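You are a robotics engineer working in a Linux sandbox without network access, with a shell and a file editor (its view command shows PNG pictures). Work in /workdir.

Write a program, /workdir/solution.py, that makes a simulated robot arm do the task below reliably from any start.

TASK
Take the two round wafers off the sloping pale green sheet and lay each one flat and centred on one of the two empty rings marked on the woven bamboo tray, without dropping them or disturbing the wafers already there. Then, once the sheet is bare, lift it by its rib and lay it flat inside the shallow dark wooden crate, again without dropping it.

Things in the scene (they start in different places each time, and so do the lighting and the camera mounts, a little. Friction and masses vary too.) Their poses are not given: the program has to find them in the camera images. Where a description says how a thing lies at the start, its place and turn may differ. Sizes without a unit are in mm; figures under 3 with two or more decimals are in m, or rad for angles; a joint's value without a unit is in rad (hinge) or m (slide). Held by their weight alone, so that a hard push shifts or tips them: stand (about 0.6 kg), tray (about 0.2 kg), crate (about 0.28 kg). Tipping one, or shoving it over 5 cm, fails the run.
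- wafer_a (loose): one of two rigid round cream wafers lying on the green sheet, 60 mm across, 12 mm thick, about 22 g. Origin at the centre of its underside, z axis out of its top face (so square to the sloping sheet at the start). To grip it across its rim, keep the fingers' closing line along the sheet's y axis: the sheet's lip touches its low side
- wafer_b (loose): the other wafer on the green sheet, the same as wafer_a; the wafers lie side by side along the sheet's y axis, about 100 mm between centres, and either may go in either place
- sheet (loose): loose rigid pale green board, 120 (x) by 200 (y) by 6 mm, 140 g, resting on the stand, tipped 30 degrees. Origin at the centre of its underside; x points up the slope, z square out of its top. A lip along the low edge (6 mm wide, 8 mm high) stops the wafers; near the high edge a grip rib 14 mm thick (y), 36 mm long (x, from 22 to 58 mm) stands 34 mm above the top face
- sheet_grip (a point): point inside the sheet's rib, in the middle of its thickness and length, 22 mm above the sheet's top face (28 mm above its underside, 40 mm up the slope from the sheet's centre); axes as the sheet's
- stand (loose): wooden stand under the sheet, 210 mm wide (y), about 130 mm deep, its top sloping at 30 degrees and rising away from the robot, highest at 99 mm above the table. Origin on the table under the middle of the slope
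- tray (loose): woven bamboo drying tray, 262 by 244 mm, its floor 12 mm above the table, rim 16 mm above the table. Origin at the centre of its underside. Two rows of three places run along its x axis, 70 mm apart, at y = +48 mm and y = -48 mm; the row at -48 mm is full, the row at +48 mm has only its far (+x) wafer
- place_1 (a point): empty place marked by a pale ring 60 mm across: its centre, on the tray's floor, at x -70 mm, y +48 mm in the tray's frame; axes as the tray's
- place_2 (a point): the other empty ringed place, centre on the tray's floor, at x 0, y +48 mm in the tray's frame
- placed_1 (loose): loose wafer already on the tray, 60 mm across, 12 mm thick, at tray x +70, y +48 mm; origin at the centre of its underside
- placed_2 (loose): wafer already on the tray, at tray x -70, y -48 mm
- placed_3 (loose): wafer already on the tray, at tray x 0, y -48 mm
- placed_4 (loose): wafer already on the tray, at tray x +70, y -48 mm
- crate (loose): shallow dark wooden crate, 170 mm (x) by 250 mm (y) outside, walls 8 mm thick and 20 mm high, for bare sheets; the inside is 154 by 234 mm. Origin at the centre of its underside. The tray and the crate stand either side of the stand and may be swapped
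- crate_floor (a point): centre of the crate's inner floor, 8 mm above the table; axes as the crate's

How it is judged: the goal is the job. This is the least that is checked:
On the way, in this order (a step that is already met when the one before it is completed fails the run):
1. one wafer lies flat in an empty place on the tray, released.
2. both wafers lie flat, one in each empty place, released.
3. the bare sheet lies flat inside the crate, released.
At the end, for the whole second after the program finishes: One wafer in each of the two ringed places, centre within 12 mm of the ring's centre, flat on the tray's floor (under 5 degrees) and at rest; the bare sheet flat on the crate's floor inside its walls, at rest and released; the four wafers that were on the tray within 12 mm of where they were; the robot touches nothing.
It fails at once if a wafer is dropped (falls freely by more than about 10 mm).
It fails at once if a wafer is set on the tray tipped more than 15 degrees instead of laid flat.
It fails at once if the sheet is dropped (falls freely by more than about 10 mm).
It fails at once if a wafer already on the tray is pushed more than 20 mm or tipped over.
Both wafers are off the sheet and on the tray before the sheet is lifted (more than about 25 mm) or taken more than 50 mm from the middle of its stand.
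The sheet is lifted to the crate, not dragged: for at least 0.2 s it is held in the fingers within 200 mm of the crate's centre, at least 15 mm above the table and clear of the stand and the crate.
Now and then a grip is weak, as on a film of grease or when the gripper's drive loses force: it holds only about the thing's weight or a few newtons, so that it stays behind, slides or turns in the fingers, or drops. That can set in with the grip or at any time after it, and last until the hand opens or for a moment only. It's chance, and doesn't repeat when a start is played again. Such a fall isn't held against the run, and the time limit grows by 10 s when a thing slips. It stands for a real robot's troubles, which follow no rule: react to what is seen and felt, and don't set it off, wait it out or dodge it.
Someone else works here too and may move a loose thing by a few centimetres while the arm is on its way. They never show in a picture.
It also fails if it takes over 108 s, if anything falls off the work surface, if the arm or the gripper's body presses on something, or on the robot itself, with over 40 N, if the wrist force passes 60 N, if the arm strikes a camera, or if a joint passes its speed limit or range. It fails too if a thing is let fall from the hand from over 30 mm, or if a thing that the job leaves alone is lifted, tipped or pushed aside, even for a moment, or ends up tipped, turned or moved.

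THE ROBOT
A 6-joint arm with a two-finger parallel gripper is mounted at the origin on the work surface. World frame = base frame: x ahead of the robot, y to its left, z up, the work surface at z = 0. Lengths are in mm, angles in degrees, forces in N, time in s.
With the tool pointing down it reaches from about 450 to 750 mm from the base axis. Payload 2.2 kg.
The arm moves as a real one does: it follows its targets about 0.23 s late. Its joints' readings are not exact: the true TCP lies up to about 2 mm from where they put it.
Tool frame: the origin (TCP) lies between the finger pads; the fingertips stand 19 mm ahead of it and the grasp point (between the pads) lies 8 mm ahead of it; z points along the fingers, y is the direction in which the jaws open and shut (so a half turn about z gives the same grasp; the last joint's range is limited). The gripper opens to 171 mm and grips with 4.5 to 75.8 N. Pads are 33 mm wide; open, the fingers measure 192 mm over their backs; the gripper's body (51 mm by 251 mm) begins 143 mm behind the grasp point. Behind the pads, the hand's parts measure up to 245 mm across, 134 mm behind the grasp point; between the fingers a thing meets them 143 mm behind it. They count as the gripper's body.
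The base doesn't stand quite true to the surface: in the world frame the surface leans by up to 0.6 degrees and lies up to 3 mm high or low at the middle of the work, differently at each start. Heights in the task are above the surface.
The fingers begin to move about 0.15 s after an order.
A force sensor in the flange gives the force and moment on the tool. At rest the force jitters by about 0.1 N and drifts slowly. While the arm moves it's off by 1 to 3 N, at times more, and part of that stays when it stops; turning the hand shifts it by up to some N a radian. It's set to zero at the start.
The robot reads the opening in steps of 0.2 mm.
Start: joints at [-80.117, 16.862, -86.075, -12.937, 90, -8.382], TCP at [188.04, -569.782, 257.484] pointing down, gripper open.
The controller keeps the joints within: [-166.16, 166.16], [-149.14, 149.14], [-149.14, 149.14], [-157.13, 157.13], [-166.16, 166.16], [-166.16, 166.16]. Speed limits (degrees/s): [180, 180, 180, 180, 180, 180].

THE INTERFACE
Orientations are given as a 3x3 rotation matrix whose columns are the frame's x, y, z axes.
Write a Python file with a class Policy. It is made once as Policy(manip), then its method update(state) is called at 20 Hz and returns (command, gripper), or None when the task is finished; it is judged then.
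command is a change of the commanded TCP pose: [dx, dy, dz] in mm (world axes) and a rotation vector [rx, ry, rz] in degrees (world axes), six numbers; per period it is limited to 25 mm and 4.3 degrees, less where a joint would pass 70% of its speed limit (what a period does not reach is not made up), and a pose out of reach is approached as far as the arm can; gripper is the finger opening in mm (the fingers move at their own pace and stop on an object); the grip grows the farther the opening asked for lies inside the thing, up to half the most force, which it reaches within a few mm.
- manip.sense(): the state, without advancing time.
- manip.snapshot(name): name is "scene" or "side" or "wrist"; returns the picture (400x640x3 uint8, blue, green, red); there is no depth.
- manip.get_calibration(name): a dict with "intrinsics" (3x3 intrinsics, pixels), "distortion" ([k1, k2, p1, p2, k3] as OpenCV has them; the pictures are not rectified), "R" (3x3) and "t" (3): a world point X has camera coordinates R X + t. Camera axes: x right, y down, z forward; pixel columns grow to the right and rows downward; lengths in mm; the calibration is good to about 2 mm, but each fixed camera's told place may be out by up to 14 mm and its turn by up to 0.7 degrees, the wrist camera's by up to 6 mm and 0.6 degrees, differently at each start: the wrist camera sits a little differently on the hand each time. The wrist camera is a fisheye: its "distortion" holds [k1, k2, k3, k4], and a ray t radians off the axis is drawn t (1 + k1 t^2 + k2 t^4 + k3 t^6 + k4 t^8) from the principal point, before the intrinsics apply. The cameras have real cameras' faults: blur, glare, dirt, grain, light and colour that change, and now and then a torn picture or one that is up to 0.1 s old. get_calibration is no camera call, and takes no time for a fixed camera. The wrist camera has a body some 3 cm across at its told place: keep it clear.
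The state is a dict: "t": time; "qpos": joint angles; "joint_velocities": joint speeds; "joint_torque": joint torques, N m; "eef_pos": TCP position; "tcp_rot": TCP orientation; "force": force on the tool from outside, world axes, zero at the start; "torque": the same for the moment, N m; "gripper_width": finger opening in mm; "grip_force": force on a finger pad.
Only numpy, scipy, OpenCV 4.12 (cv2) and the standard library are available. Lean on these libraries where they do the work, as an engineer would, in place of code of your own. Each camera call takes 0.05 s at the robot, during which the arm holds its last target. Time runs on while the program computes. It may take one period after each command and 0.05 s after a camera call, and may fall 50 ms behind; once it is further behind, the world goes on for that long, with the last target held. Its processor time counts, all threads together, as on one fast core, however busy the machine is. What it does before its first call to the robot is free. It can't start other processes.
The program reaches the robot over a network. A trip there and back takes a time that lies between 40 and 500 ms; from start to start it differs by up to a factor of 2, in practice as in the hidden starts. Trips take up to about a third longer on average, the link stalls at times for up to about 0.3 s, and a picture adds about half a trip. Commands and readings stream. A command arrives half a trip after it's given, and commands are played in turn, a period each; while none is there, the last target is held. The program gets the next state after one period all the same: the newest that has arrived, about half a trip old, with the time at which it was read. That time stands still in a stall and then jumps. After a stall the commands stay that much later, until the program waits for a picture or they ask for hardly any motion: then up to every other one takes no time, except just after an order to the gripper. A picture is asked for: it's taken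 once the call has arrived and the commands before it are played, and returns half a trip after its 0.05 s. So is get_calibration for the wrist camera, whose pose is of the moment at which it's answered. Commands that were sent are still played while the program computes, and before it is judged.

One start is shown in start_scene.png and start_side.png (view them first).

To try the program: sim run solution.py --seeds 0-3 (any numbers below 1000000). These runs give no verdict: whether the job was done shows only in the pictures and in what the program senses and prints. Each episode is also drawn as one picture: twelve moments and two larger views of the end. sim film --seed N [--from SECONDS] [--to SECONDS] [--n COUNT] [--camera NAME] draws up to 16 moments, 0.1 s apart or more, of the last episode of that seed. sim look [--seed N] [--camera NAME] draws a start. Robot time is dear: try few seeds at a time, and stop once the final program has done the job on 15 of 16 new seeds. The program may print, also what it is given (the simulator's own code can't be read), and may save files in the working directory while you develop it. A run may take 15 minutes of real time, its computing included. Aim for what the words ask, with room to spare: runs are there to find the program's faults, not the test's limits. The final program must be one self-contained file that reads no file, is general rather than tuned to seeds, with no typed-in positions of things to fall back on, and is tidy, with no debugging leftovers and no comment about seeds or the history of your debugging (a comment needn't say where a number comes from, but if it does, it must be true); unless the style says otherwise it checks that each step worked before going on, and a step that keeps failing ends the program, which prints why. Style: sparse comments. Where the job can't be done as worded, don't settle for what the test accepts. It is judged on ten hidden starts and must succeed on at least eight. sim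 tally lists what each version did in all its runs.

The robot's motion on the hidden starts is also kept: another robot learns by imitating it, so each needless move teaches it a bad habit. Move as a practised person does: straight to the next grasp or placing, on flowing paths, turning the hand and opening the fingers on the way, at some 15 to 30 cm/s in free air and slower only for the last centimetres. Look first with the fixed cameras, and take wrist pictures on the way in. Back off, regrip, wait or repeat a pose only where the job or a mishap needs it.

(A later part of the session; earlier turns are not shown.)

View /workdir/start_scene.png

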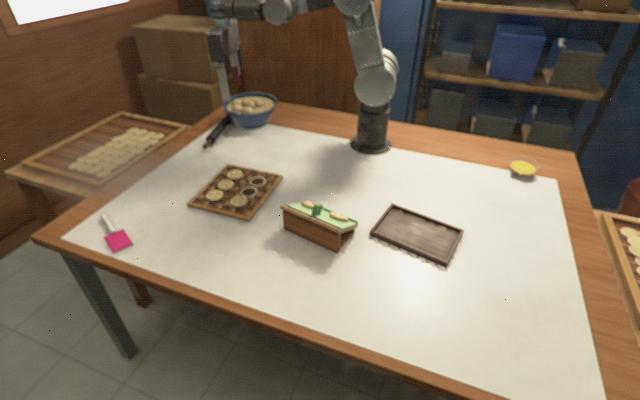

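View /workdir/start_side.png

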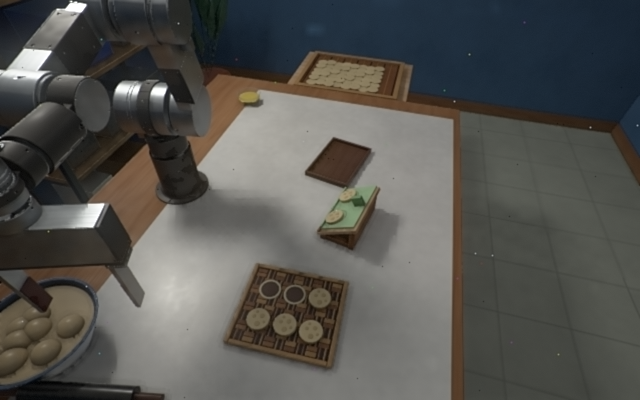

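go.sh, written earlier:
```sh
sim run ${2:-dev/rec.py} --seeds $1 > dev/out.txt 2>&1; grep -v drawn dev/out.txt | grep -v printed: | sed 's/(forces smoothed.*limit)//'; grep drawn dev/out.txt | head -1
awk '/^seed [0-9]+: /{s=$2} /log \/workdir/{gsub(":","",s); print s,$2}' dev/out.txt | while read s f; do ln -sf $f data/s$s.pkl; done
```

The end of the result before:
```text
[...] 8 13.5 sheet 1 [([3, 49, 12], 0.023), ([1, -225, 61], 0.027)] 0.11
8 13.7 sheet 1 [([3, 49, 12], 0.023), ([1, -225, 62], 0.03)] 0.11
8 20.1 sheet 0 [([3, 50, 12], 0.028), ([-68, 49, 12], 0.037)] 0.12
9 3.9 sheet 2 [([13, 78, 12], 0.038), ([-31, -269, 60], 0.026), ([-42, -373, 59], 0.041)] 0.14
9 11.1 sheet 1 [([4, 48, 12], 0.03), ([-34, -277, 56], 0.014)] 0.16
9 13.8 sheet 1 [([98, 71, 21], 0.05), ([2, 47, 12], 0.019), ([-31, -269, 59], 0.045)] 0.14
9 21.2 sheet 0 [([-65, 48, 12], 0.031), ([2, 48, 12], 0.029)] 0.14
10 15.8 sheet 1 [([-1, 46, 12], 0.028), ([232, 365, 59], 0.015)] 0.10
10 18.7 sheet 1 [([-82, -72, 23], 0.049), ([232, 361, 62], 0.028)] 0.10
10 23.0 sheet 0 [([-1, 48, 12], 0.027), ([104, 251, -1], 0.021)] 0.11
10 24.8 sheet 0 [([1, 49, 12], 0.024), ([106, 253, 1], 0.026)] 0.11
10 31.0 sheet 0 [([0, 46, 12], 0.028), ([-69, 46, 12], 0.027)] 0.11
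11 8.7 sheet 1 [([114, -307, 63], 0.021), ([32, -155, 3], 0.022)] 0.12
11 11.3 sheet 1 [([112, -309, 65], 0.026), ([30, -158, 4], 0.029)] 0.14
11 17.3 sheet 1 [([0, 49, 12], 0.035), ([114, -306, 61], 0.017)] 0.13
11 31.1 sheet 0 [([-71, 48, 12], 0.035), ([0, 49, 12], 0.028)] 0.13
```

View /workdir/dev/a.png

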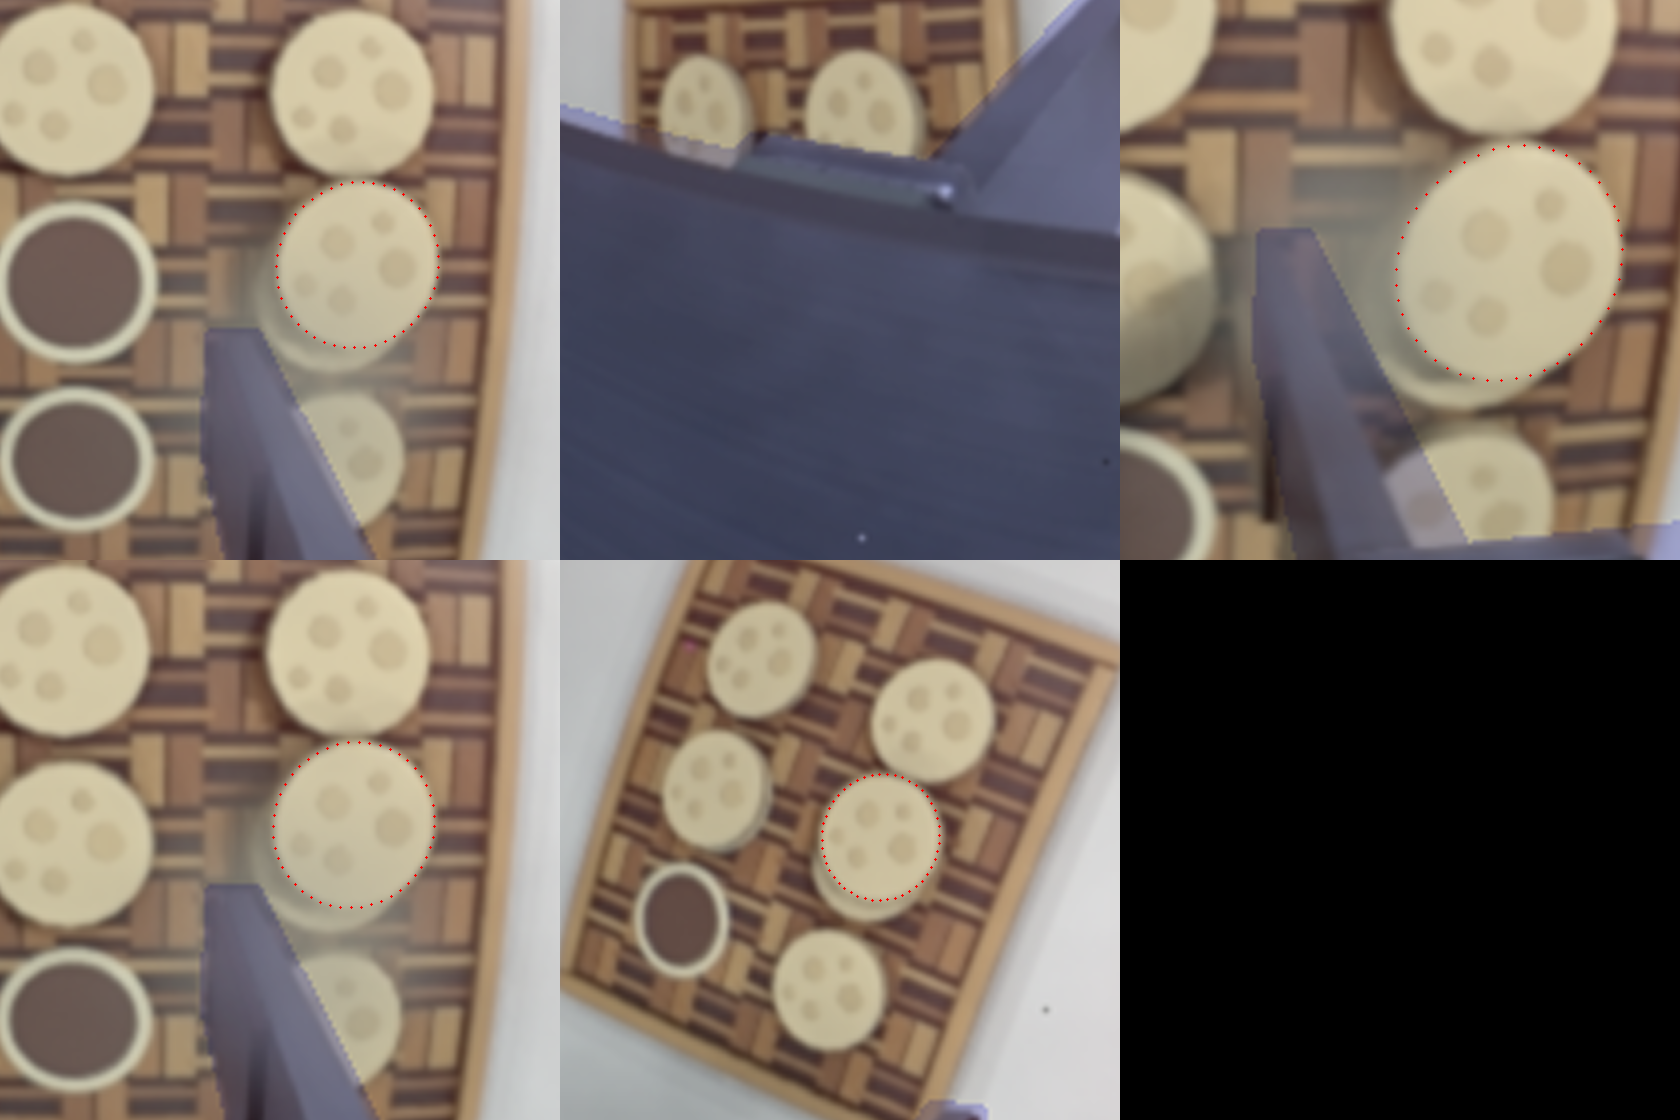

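```bash
cd /workdir && cat -n solution.py | sed -n 1,480p
```

```bash
cd /workdir && cat -n solution.py | sed -n 480,1000p
```

```bash
cd /workdir && cat dev/t8.py dev/t13.py dev/t7.py dev/go.sh dev/rec.py dev/inject.py; head -5 dev/inj_e.py; ls data dev; sim tally
```

```text
     1	"""Move two wafers from a sloping sheet to the rings of a tray, then lay the sheet in a crate.
     2	
     3	A fixed camera gives the layout. A wrist picture on the way in to each grasp and placing gives
     4	the exact pose, and one after each release checks the result. Frames are 4x4; mm and degrees.
     5	"""
     6	import copy
     7	
     8	import cv2
     9	import numpy as np
    10	from numpy.linalg import inv, norm
    11	from scipy.interpolate import BSpline
    12	from scipy.optimize import linprog
    13	from scipy.spatial.transform import Rotation
    14	
    15	cv2.setNumThreads(1)
    16	
    17	WAFER_RADIUS, WAFER_THICKNESS = 30.0, 12.0
    18	SLOPE, SHEET_HEIGHT, SHEET_THICKNESS = 30.0, 64.0, 6.0
    19	RIB_THICKNESS, RIB_HEIGHT = 14.0, 130.0
    20	TRAY_FLOOR, CRATE_FLOOR = 12.0, 8.0
    21	PLACES = [(0, 48), (-70, 48)]
    22	TAKEN = [(70, 48), (-70, -48), (0, -48), (70, -48)]
    23	FINGERTIP = 19.0
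    24	WORK_CENTRE, WORK_HALF = (570, 0), (330, 600)
    25	
    26	# The fingertips touch things this much sooner than the wrist pictures suggest.
    27	DEPTH_BIAS = 3.8
    28	
    29	# Colour weights (blue, green, red) whose sum is higher inside an outline than outside it.
    30	GREEN = (-0.3, 1.0, -0.7)
    31	CREAM = (0.0, -1.0, 1.0)
    32	BRIGHT = (0.3, 0.5, 0.2)
    33	DARK = (-0.3, -0.5, -0.2)
    34	WOOD = (-1.2, -0.4, 1.3)
    35	ANY = (0.0, 0.0, 0.0)
    36	
    37	# How far a fit may stray from its prior: x, y, z, then turns about them.
    38	ON_TABLE = (30, 30, 3, 0.4, 0.4, 15)
    39	ANYHOW = (30, 30, 30, 20, 20, 15)
    40	GOOD_FIT = 0.5
    41	
    42	
    43	# ---------------------------------------------------------------- frames
    44	
    45	def join(rot, xyz):
    46	    frame = np.eye(4)
    47	    frame[:3, :3], frame[:3, 3] = rot, xyz
    48	    return frame
    49	
    50	
    51	def pose(xyz=(0, 0, 0), yaw=0.0, slope=0.0, roll=0.0):
    52	    """A frame turned by yaw about the vertical, its x axis rising by slope."""
    53	    return join(Rotation.from_euler("ZYX", [yaw, -slope, roll], degrees=True).as_matrix(), xyz)
    54	
    55	
    56	def shift(x=0.0, y=0.0, z=0.0):
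    57	    return join(np.eye(3), (x, y, z))
    58	
    59	
    60	def apply(frame, points):
    61	    return np.asarray(points, float) @ frame[:3, :3].T + frame[:3, 3]
    62	
    63	
    64	def yaw_of(frame):
    65	    return np.degrees(np.arctan2(-frame[0, 1], frame[1, 1]))
    66	
    67	
    68	def levelled(frame, slope=0.0):
    69	    return pose(frame[:3, 3], yaw_of(frame), slope)
    70	
    71	
    72	def turn(start, end):
    73	    """World rotation vector from one frame to another."""
    74	    return Rotation.from_matrix(end[:3, :3] @ start[:3, :3].T).as_rotvec(degrees=True)
    75	
    76	
    77	def moved(frame, step):
    78	    """The frame shifted by step[:3] and turned about its origin by step[3:], in world axes."""
    79	    return join(Rotation.from_rotvec(step[3:], degrees=True).as_matrix() @ frame[:3, :3], frame[:3, 3] + step[:3])
    80	
    81	
    82	def offset(frame, other):
    83	    """The other frame's origin, seen from this frame."""
    84	    return apply(inv(frame), other[:3, 3])
    85	
    86	
    87	def distance(a, b):
    88	    return norm(a[:3, 3] - b[:3, 3])
    89	
    90	
    91	def apart(frame, others, least=22):
    92	    return all(distance(frame, other) > least for other in others)
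    93	
    94	
    95	def lean(a, b=np.eye(4)):
    96	    return np.degrees(np.arccos(np.clip(a[:3, 2] @ b[:3, 2], -1, 1)))
    97	
    98	
    99	def box(xs, ys, zs):
   100	    return [(x, y, z) for x in xs for y in ys for z in zs]
   101	
   102	
   103	# ---------------------------------------------------------------- pictures
   104	
   105	class View:
   106	    """A white-balanced picture, the camera that took it and a mask of what is out of sight."""
   107	
   108	    def __init__(self, image, lens, camera, tool, opening):
   109	        self.K, self.D = np.asarray(lens["intrinsics"], float), np.asarray(lens["distortion"], float)
   110	        self.tool, self.opening = tool, opening
   111	        self.image = cv2.GaussianBlur(image.astype(np.float32), (0, 0), 0.7)
   112	        self.set_camera(camera)
   113	        table, seen = self.plan(shift(*WORK_CENTRE), WORK_HALF, 30)
   114	        table = table[seen] if seen.any() else table.reshape(-1, 3)
   115	        self.image /= np.maximum(np.median(table[table[:, 0] >= np.median(table[:, 0])], axis=0), 1)
   116	
   117	    def set_camera(self, camera):
   118	        self.camera, self.hidden = camera, np.zeros(self.image.shape[:2], np.uint8)
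   119	        hand, half = self.tool @ shift(z=-DEPTH_BIAS), self.opening / 2
   120	        for side in (-1, 1):
   121	            self.hide(hand, box((-16.5, 15.5), (side * half, side * (half + 12)), (-135, FINGERTIP)))
   122	            self.hide(hand, box((-16, 16), (side * half, side * (half + 42)), (-135, -122)))
   123	        for y in range(-126, 126, 28):
   124	            self.hide(hand, box((-22, 22), (y, y + 28), (-215, -136)))
   125	
   126	    def hide(self, frame, points):
   127	        hull = cv2.convexHull(np.round(self.project(apply(frame, points))[0]).astype(np.int32))
   128	        cv2.fillConvexPoly(self.hidden, hull, 1)
   129	        cv2.polylines(self.hidden, [hull], True, 1, 2)
   130	
   131	    def without(self, frame, points):
   132	        """This view with the hull of some points masked out as well."""
   133	        view = copy.copy(self)
   134	        view.hidden = self.hidden.copy()
   135	        view.hide(frame, points)
   136	        return view
   137	
   138	    def project(self, points):
   139	        """Pixels of world points, and their derivatives by the points in camera axes."""
   140	        local, zero = apply(inv(self.camera), points).reshape(1, -1, 3), np.zeros(3)
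   141	        local[..., 2] = np.maximum(local[..., 2], 1.0)
   142	        if len(self.D) == 4:
   143	            pixels, jac = cv2.fisheye.projectPoints(local, zero, zero, self.K, self.D)
   144	            jac = jac[:, 11:14]
   145	        else:
   146	            pixels, jac = cv2.projectPoints(local, zero, zero, self.K, self.D)
   147	            jac = jac[:, 3:6]
   148	        return np.clip(pixels.reshape(-1, 2), -3000, 3000), jac
   149	
   150	    def plan(self, frame, half, step):
   151	        """The picture resampled on a frame's xy plane (columns along x), and where it is in sight."""
   152	        nx, ny = (np.array(half) // step).astype(int)
   153	        sparse = 1 if step > 10 else 3
   154	        x, y = np.meshgrid(*[np.arange(-n, n + sparse + 1, sparse) * step for n in (nx, ny)])
   155	        grid = self.project(apply(frame, np.dstack([x, y, 0 * x]).reshape(-1, 3)))[0]
   156	        grid = cv2.warpAffine(np.float32(grid.reshape(*x.shape, 2)), np.eye(2, 3) * sparse, (2 * nx + 1, 2 * ny + 1))
   157	        seen = cv2.remap(self.hidden, grid, None, cv2.INTER_NEAREST, borderValue=1) == 0
   158	        return cv2.remap(self.image, grid, None, cv2.INTER_LINEAR), seen
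   159	
   160	    def find_edges(self, pixels, normals, contrast, reach):
   161	        """Distance along each normal to the likeliest edge, its strength, and whether the spot is in sight."""
   162	        steps = np.arange(-reach - 2, reach + 3)
   163	        grid = np.float32(pixels[:, None] + steps[:, None] * normals[:, None])
   164	        along = np.float32(normals[:, None, ::-1] * (1.2, -1.2))
   165	        profile = sum(cv2.remap(self.image, grid + k * along, None, cv2.INTER_LINEAR) for k in (-1, 0, 1)) / 3
   166	        seen = cv2.remap(self.hidden, grid, None, cv2.INTER_NEAREST, borderValue=1)[:, 2:-2] == 0
   167	        fall = (profile[:, :-2] - profile[:, 2:]) / 2
   168	        fall = np.where(contrast.any(1)[:, None], np.einsum("nsc,nc->ns", fall, contrast), norm(fall, axis=2) / 2)
   169	        left, mid, right = fall[:, :-2], fall[:, 1:-1], fall[:, 2:]
   170	        peaks = np.where((mid >= left) & (mid > right) & seen, np.maximum(mid, 0), 0)
   171	        best = np.arange(len(pixels)), np.argmax(peaks * np.exp(-0.5 * (steps[2:-2] / reach) ** 2), axis=1)
   172	        bend = np.minimum(left[best] - 2 * mid[best] + right[best], -1e-9)
   173	        gap = best[1] - reach + np.clip(0.5 * (left[best] - right[best]) / bend, -0.5, 0.5)
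   174	        return gap, peaks[best], seen[:, reach]
   175	
   176	
   177	# ---------------------------------------------------------------- outlines
   178	# An outline has a row per sample: point, tangent (anticlockwise as seen) and colour weights.
   179	# A model gives a thing's outline, in its own frame, for an eye at a given point.
   180	
   181	def line(start, end, count, contrast):
   182	    return np.hstack([np.linspace(start, end, count), np.tile([*np.subtract(end, start), *contrast], (count, 1))])
   183	
   184	
   185	def circle(x, y, z, radius, contrast, count):
   186	    angle = np.arange(count) * 2 * np.pi / count
   187	    cos, sin, one = np.cos(angle), np.sin(angle), np.ones(count)
   188	    return np.c_[x + radius * cos, y + radius * sin, z * one, -sin, cos, 0 * one, np.outer(one, contrast)]
   189	
   190	
   191	def slab(eye, half_x, half_y, tops, contrast):
   192	    """Silhouette of a box; tops are the heights of its +x, +y, -x and -y sides."""
   193	    corners = np.array([(1, -1), (1, 1), (-1, 1), (-1, -1), (1, -1)]) * (half_x, half_y)
   194	    sides = []
   195	    for start, end, top in zip(corners, corners[1:], tops):
   196	        middle, inset = (start + end) / 2, (end - start) * 0.04
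   197	        z = 0 if (eye[:2] - middle) @ middle > 0 else top
   198	        sides.append(line((*(start + inset), z), (*(end - inset), z), int(norm(end - start) / 6), contrast))
   199	    return np.vstack(sides)
   200	
   201	
   202	def sheet_model(eye):
   203	    return slab(eye, 60, 100, (6, 6, 14, 6), GREEN)
   204	
   205	
   206	def crate_model(eye):
   207	    return slab(eye, 85, 125, (20,) * 4, WOOD)
   208	
   209	
   210	def tray_model(eye, rings=PLACES):
   211	    parts = [slab(eye, 137.5, 123, (12,) * 4, WOOD)]
   212	    parts += [circle(x, y, TRAY_FLOOR + WAFER_THICKNESS, 29.4, BRIGHT, 16) for x, y in TAKEN]
   213	    for x, y in rings:
   214	        parts += [circle(x, y, TRAY_FLOOR, 30.0, BRIGHT, 16), circle(x, y, TRAY_FLOOR, 24.6, DARK, 16)]
   215	    return np.vstack(parts)
   216	
   217	
   218	def wafer_on_sheet_model(eye):
   219	    rim = circle(0, 0, WAFER_THICKNESS, WAFER_RADIUS, CREAM, 48)
   220	    rim[rim[:, :2] @ eye[:2] > WAFER_RADIUS ** 2, 2] = 0
   221	    return rim
   222	
   223	
   224	def wafer_top_model(eye):
   225	    return circle(0, 0, WAFER_THICKNESS, 29.4, ANY, 48)
   226	
   227	
   228	def hand_outline(opening):
   229	    """Edges of the gripper in the tool frame, as measured in wrist pictures."""
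   230	    half = opening / 2
   231	    parts = [line((20.3, half - 3, -136.35), (20.3, 3 - half, -136.35), 30, ANY)]
   232	    for side, pad in ((-1, half + 0.4), (1, half)):
   233	        parts += [line((20.3, side * (half + 50), -136.35), (20.3, side * 120, -136.35), 12, ANY),
   234	                  line((23.2, side * 125.7, -145), (23.2, side * 125.7, -175), 20, ANY),
   235	                  line((14.8, side * (half + 9.9), 15), (14.8, side * (half + 12), -105), 24, ANY),
   236	                  line((14.8, side * (half + 4), FINGERTIP), (14.8, side * (half + 7), FINGERTIP), 4, ANY),
   237	                  line((-13, side * pad, FINGERTIP), (12, side * pad, FINGERTIP), 10, ANY),
   238	                  line((-16.3, side * pad, 13), (-16.3, side * pad, -55), 14, ANY)]
   239	    return np.vstack(parts)
   240	
   241	
   242	WAFER_HULL = np.vstack([circle(0, 0, z, WAFER_RADIUS, ANY, 16)[:, :3] for z in (0, WAFER_THICKNESS)])
   243	SHEET_HULL = box((-60, 60), (-100, 100), (0, SHEET_THICKNESS))
   244	STAND_HULL = box((-70, 70), (-105, 105), (0, 14)) + box([-90], (-105, 105), [-30]) + box([30], (-105, 105), [-100])
   245	TRAY_HULL = box((-138, 138), (-124, 124), (0, 16))
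   246	
   247	
   248	# ---------------------------------------------------------------- finding things
   249	# The finders return a frame and its support: the share of the outline in sight that lies on an edge.
   250	
   251	def best(fits):
   252	    return max(fits, key=lambda result: result[1])
   253	
   254	
   255	def fit(view, model, prior, sigma, reaches=(6, 4, 3, 2, 2), start=None, axes=np.eye(3)):
   256	    """Move a frame until the model's outline lies on the picture's edges."""
   257	    frame = prior if start is None else start
   258	    basis = np.kron(np.eye(2), axes)
   259	    stiffness = basis @ np.diag(np.array(sigma, float) ** -2) @ basis.T
   260	    for reach in reaches:
   261	        outline = model(offset(frame, view.camera))
   262	        points = apply(frame, outline[:, :3])
   263	        pixels, jac = view.project(points)
   264	        jac = (jac @ view.camera[:3, :3].T).reshape(-1, 2, 3)
   265	        tangents = np.einsum("nij,nj->ni", jac, outline[:, 3:6] @ frame[:3, :3].T)
   266	        normals = tangents[:, ::-1] * (-1, 1) / (norm(tangents, axis=1, keepdims=True) + 1e-9)
   267	        gap, strength, seen = view.find_edges(pixels, normals, outline[:, 6:], reach)
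   268	        if seen.sum() < 10:
   269	            return frame, 0.0
   270	        pull = np.einsum("ni,nij->nj", normals, jac)
   271	        jac = np.c_[pull, np.radians(np.cross(points - frame[:3, 3], pull))][seen]
   272	        gap, strength = gap[seen], strength[seen]
   273	        typical = max(np.percentile(strength, 45), 0.012)
   274	        back = np.r_[prior[:3, 3] - frame[:3, 3], turn(frame, prior)]
   275	        step = np.zeros(6)
   276	        for scale in (reach, reach / 2, reach / 3, reach / 4):
   277	            weight = np.minimum(strength / typical, 1) ** 2 / (1 + ((gap - jac @ step) / scale) ** 2) ** 2
   278	            normal = jac.T * weight @ jac + stiffness
   279	            step = np.linalg.solve(normal, jac.T * weight @ gap + stiffness @ back)
   280	        frame = moved(frame, np.clip(step, -30, 30))
   281	    pinned = np.diag(inv(normal))[:2].max() < 6 ** 2
   282	    return frame, pinned * float(np.mean((abs(gap - jac @ step) < 1.0) & (strength > 0.3 * typical)))
   283	
   284	
   285	def find_mount(view, told):
   286	    """Where the wrist camera really sits on the hand, from the gripper's edges in its picture."""
   287	    bare = copy.copy(view)
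   288	    bare.camera, bare.hidden = np.eye(4), np.zeros_like(view.hidden)
   289	    outline = hand_outline(view.opening)
   290	    outline[:, :3], outline[:, 3:6] = apply(inv(told), outline[:, :3]), outline[:, 3:6] @ told[:3, :3]
   291	    error, support = best(fit(bare, lambda eye: outline, np.eye(4), (3, 3, 3, 0.3, 0.3, 0.3), (14, 8, 5, 3, 2, 2), shift(*start))
   292	                          for start in ((0, 0, 0), (3, 2, 0), (-3, 2, 0), (0, -3, 3), (0, -3, -3)))
   293	    return shift(z=-DEPTH_BIAS) @ told @ inv(error), support
   294	
   295	
   296	def peak(scores, step):
   297	    """The highest score of a map and its place, measured from the map's middle."""
   298	    _, score, _, spot = cv2.minMaxLoc(scores)
   299	    return (spot - (np.array(scores.shape[::-1]) - 1) / 2) * step, score
   300	
   301	
   302	def search_flat(view, size, discs, contrast, centre, half, spin, step=5):
   303	    """Best place and turn near a centre frame for a dark rectangle that carries pale discs."""
   304	    margin = int(norm(size) / 2 / step) + 3
   305	    image, seen = view.plan(centre @ shift(z=16), np.add(half, margin * step), step)
   306	    gy, gx = np.gradient(cv2.GaussianBlur(image @ -np.float32(contrast), (0, 0), 0.8))
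   307	    gain = cv2.erode(np.uint8(seen), np.ones((3, 3))) / (np.hypot(gx, gy) + 0.08)
   308	    evidence = np.float32(np.gradient(gx * gain, axis=1) + np.gradient(gy * gain, axis=0))
   309	    x, y = np.meshgrid(*[np.arange(-margin, margin + 1) * step] * 2)
   310	    inside = np.minimum(size[0] / 2 - abs(x), size[1] / 2 - abs(y))
   311	    for disc in discs:
   312	        inside = np.minimum(inside, np.hypot(x - disc[0], y - disc[1]) - WAFER_RADIUS)
   313	    template = np.float32(np.clip(0.5 + inside / (2 * step), 0, 1))
   314	    matches = []
   315	    for yaw in range(-spin, spin + 1, 4):
   316	        turned = cv2.warpAffine(template, cv2.getRotationMatrix2D((margin, margin), -yaw, 1), template.shape)
   317	        spot, score = peak(cv2.matchTemplate(evidence, turned, cv2.TM_CCORR), step)
   318	        matches.append((centre @ pose((*spot, 0), yaw), score))
   319	    return best(matches)[0]
   320	
   321	
   322	def find_tray(view, guess, rings=PLACES, half=(80, 80), spin=20):
   323	    discs = TAKEN + [place for place in PLACES if place not in rings]
   324	    start = search_flat(view, (275, 246), discs, (-1.2, -0.4, 1.0), levelled(guess), half, spin)
   325	    return fit(view, lambda eye: tray_model(eye, rings), start, ON_TABLE)
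   326	
   327	
   328	def find_crate(view, guess, half=(80, 80), spin=20):
   329	    start = search_flat(view, (170, 250), [], WOOD, levelled(guess), half, spin)
   330	    return fit(view, crate_model, start, ON_TABLE, (14, 8, 4, 3, 2, 2))
   331	
   332	
   333	def green_patch(view, plane, half, step):
   334	    """Points, in a plane's frame, of the largest green patch seen on it (fingers may split it)."""
   335	    image, seen = view.plan(plane, half, step)
   336	    blue, green, red = cv2.split(cv2.GaussianBlur(image, (0, 0), 0.8))
   337	    greenness = (green - np.maximum(blue, red)) / (green + 0.3) * seen
   338	    level = max(0.4 * cv2.blur(greenness, (5, 5)).max(), 0.012)
   339	    mask = cv2.morphologyEx(np.uint8(greenness > level), cv2.MORPH_OPEN, np.ones((3, 3)))
   340	    if not mask.any():
   341	        return None
   342	    labels = cv2.connectedComponents(cv2.dilate(mask, np.ones((60 // step,) * 2)))[1] * mask
   343	    spots = np.argwhere(labels == np.bincount(labels[mask > 0]).argmax())
   344	    return np.float32((spots - (np.array(mask.shape) - 1) / 2)[:, ::-1] * step)
   345	
   346	
   347	def find_sheet(view, guess, sigma=ON_TABLE):
   348	    """The sheet near a guess whose height and slope are about right."""
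   349	    frame, eye = guess, view.camera[:3, 3]
   350	    for _ in range(3):
   351	        patch = green_patch(view, frame @ shift(z=SHEET_THICKNESS), (170, 200), 4)
   352	        if patch is None:
   353	            return guess, 0.0
   354	        corners = cv2.boxPoints(cv2.minAreaRect(patch))
   355	        long_side = max(corners[1] - corners[0], corners[2] - corners[1], key=norm)
   356	        spin = np.degrees(np.arctan(-long_side[0] / (long_side[1] + 1e-9)))
   357	        middle = apply(frame, (*corners.mean(0), 0))
   358	        middle = eye + (middle - eye) * (guess[2, 3] - eye[2]) / (middle[2] - eye[2])
   359	        frame = moved(frame, [*(middle - frame[:3, 3]), 0, 0, spin])
   360	    frame, support = fit(view, sheet_model, frame, sigma, (10, 6, 4, 3, 2, 2))
   361	    half_turned = frame[:3, 1] @ guess[:3, 1] < 0.1
   362	    return frame, 0.0 if half_turned else support
   363	
   364	
   365	def search_sheet(view, yaw, attitudes, sigma):
   366	    """The sheet anywhere in reach, lying about as one of the (height, slope, roll) attitudes."""
   367	    fits = [(np.eye(4), 0.0)]
   368	    for height, slope, roll in attitudes:
   369	        plane = shift(*WORK_CENTRE, height)
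   370	        patch = green_patch(view, plane, WORK_HALF, 8)
   371	        if patch is not None:
   372	            fits.append(find_sheet(view, plane @ pose((*patch.mean(0), 0), yaw, slope, roll), sigma))
   373	    return best(fits)
   374	
   375	
   376	def find_wafers(view, plane, half, least=0.25, share=0.6, step=3):
   377	    """Frames of the cream discs that lie on a plane and show about the given share, the clearest first."""
   378	    margin = 42 // step
   379	    image, seen = view.plan(plane @ shift(z=WAFER_THICKNESS), np.add(half, margin * step), step)
   380	    blue, green, red = cv2.split(cv2.GaussianBlur(image, (0, 0), 0.7))
   381	    yellow, tint = (np.minimum(red, green) - blue) / (green + 0.1), (red - green - 0.05) / (green + 0.1)
   382	    cream = np.clip(yellow / 0.08 - 0.3, 0, 1) * np.clip(1.3 - abs(tint) / 0.2, 0, 1) * np.minimum(green, 1)
   383	    radius = np.hypot(*np.meshgrid(*[np.arange(-margin, margin + 1) * step] * 2))
   384	    means = []
   385	    for zone in (radius < WAFER_RADIUS - 2, (radius > WAFER_RADIUS + 3) & (radius < margin * step)):
   386	        total, count = (cv2.matchTemplate(np.float32(layer), np.float32(zone), cv2.TM_CCORR) for layer in (cream * seen, seen))
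   387	        means.append(total / np.maximum(count, share * zone.sum()))
   388	    scores, found = (means[0] - means[1]) / (means[0] + 0.3), []
   389	    while scores.max() > least:
   390	        found.append(plane @ shift(*peak(scores, step)[0]))
   391	        cv2.circle(scores, cv2.minMaxLoc(scores)[3], 33 // step, 0, -1)
   392	    return found
   393	
   394	
   395	def speckles(view, wafer, half=(25, 25)):
   396	    """The pattern on a wafer's top face, at 1 mm a pixel, with the shading taken out."""
   397	    blue = np.log(np.maximum(view.plan(wafer @ shift(z=WAFER_THICKNESS), half, 1)[0][..., 0], 0.02))
   398	    return np.clip(cv2.GaussianBlur(blue, (0, 0), 0.8) - cv2.GaussianBlur(blue, (0, 0), 1.8), -0.015, 0.015)
   399	
   400	
   401	def roughness(view, wafer):
   402	    """Low on a wafer's top face, high on the tray's weave."""
   403	    image, seen = view.plan(wafer @ shift(z=WAFER_THICKNESS), (20, 20), 2)
   404	    shade = np.log(np.maximum(image[..., 1], 0.02))
   405	    return np.median(abs(shade - cv2.GaussianBlur(shade, (0, 0), 2.5))[seen]) if seen.any() else np.inf
   406	
   407	
   408	def find_held_wafer(view, expected, pattern):
   409	    """The wafer in the fingers: as expected, unless its pattern shows clearly that it slid or turned."""
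   410	    inner = pattern[3:-3, 3:-3]
   411	    disc = cv2.circle(np.zeros_like(inner), (22, 22), 25, 1, -1)
   412	
   413	    def match(pitch, reach):
   414	        frame = expected @ pose((0, 0, WAFER_THICKNESS / 2), slope=pitch) @ shift(z=-WAFER_THICKNESS / 2)
   415	        scores = cv2.matchTemplate(speckles(view, frame, (22 + reach, 25)), inner, cv2.TM_CCOEFF_NORMED, mask=disc)
   416	        spot, score = peak(np.nan_to_num(scores, posinf=0, neginf=0), 1)
   417	        return frame @ shift(spot[0]), score
   418	
   419	    # Turns past the one that faces the camera look the same as smaller ones.
   420	    other, score = best(match(pitch, 12) for pitch in (-17, -10, 0, 8, 16, 24, 32))
   421	    return other if score > max(0.5, match(0, 3)[1] + 0.04) else expected
   422	
   423	
   424	def find_held_sheet(view, expected):
   425	    """The sheet in the fingers, which may have slid or swung about the rib."""
   426	    pivot, fits = view.tool @ shift(z=8), []
   427	    for pitch in (0, -10, -20, -32, -45, -60, 12):
   428	        start = pivot @ pose(slope=-pitch) @ inv(pivot) @ expected
   429	        fits.append(fit(view, sheet_model, start, (8, 1, 8, 0.5, 10, 0.7), (10, 6, 4, 3, 2, 2), axes=view.tool[:3, :3]))
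   430	        if fits[-1][1] > 0.85:
   431	            break
   432	    return best(fits)
   433	
   434	
   435	# ---------------------------------------------------------------- motion
   436	
   437	PERIOD = 0.05
   438	SPEED, NEAR_SPEED, SLOW, ACCELERATION, JOINT_SPEED = 280.0, 120.0, 25.0, 700.0, 90.0
   439	DOWN = np.diag([1.0, -1, -1, 1])
   440	START = pose((188.04, -569.782, 257.484), -71.735) @ DOWN
   441	TIP_GAP = 3.0
   442	RIB_GRASP = shift(40, 0, SHEET_THICKNESS + FINGERTIP + 5) @ DOWN
   443	WAFER_OPENING, RIB_OPENING, SQUEEZE = 80.0, 44.0, 8.0
   444	TOUCH, BUMP, CRASH, FIRM = 2.2, 6.0, 18.0, 15.0
   445	
   446	# Link lengths, fitted to joint readings, and the shoulder-to-wrist spans that keep the elbow in range.
   447	SHOULDER, UPPER_ARM, FOREARM, WRIST, SIDEWAYS, HAND = 319.22, 314.66, 287.18, 222.44, 87.45, 298.57
   448	SPAN = (172.0, 590.0)
   449	
   450	
   451	def arm_plane(points, rotations):
   452	    """For rows of tool poses: the base joint, the hand's outward tilt and the TCP seen from the shoulder."""
   453	    axis = rotations.as_matrix()[:, :, 2]
   454	    x, y, _ = (points - HAND * axis).T
   455	    base = np.arctan2(y, x) - np.arcsin(SIDEWAYS / np.hypot(x, y))
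   456	    outward = np.c_[np.cos(base), np.sin(base), 0 * base]
   457	    return base, np.arctan2((axis * outward).sum(1), -axis[:, 2]), (points * outward).sum(1), points[:, 2] - SHOULDER
   458	
   459	
   460	def arm_joints(points, rotations):
   461	    """The first four joints in radians, close enough to pace a move by."""
   462	    base, tilt, out, up = arm_plane(points, rotations)
   463	    out, up = out - HAND * np.sin(tilt) - WRIST * np.cos(tilt), up + HAND * np.cos(tilt) - WRIST * np.sin(tilt)
   464	    elbow = np.pi - corner(UPPER_ARM, FOREARM, np.hypot(out, up))
   465	    shoulder = np.arctan2(out, up) - corner(UPPER_ARM, np.hypot(out, up), FOREARM)
   466	    return np.c_[base, shoulder, -elbow, np.pi / 2 - tilt - shoulder - elbow]
   467	
   468	
   469	def corner(a, b, opposite):
   470	    return np.arccos(np.clip((a ** 2 + b ** 2 - opposite ** 2) / (2 * a * b), -1, 1))
   471	
   472	
   473	def ease(points, rotations):
   474	    """Tip the hand about the TCP as far as needed to keep the elbow within its range."""
   475	    base, tilt, out, up = arm_plane(points, rotations)
   476	    reach, link = np.hypot(out, up), np.hypot(WRIST, HAND)
   477	    bend = np.arctan2(HAND, WRIST) - tilt + np.arctan2(up, out)
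   478	    # The lower bound fades out along a straight line, so that the hand never has to snap.
   479	    knee = link + SPAN[0] - 10
   480	    least = corner(np.minimum(reach, knee), link, SPAN[0]) - np.maximum(reach - knee, 0) * np.radians(0.45)
```

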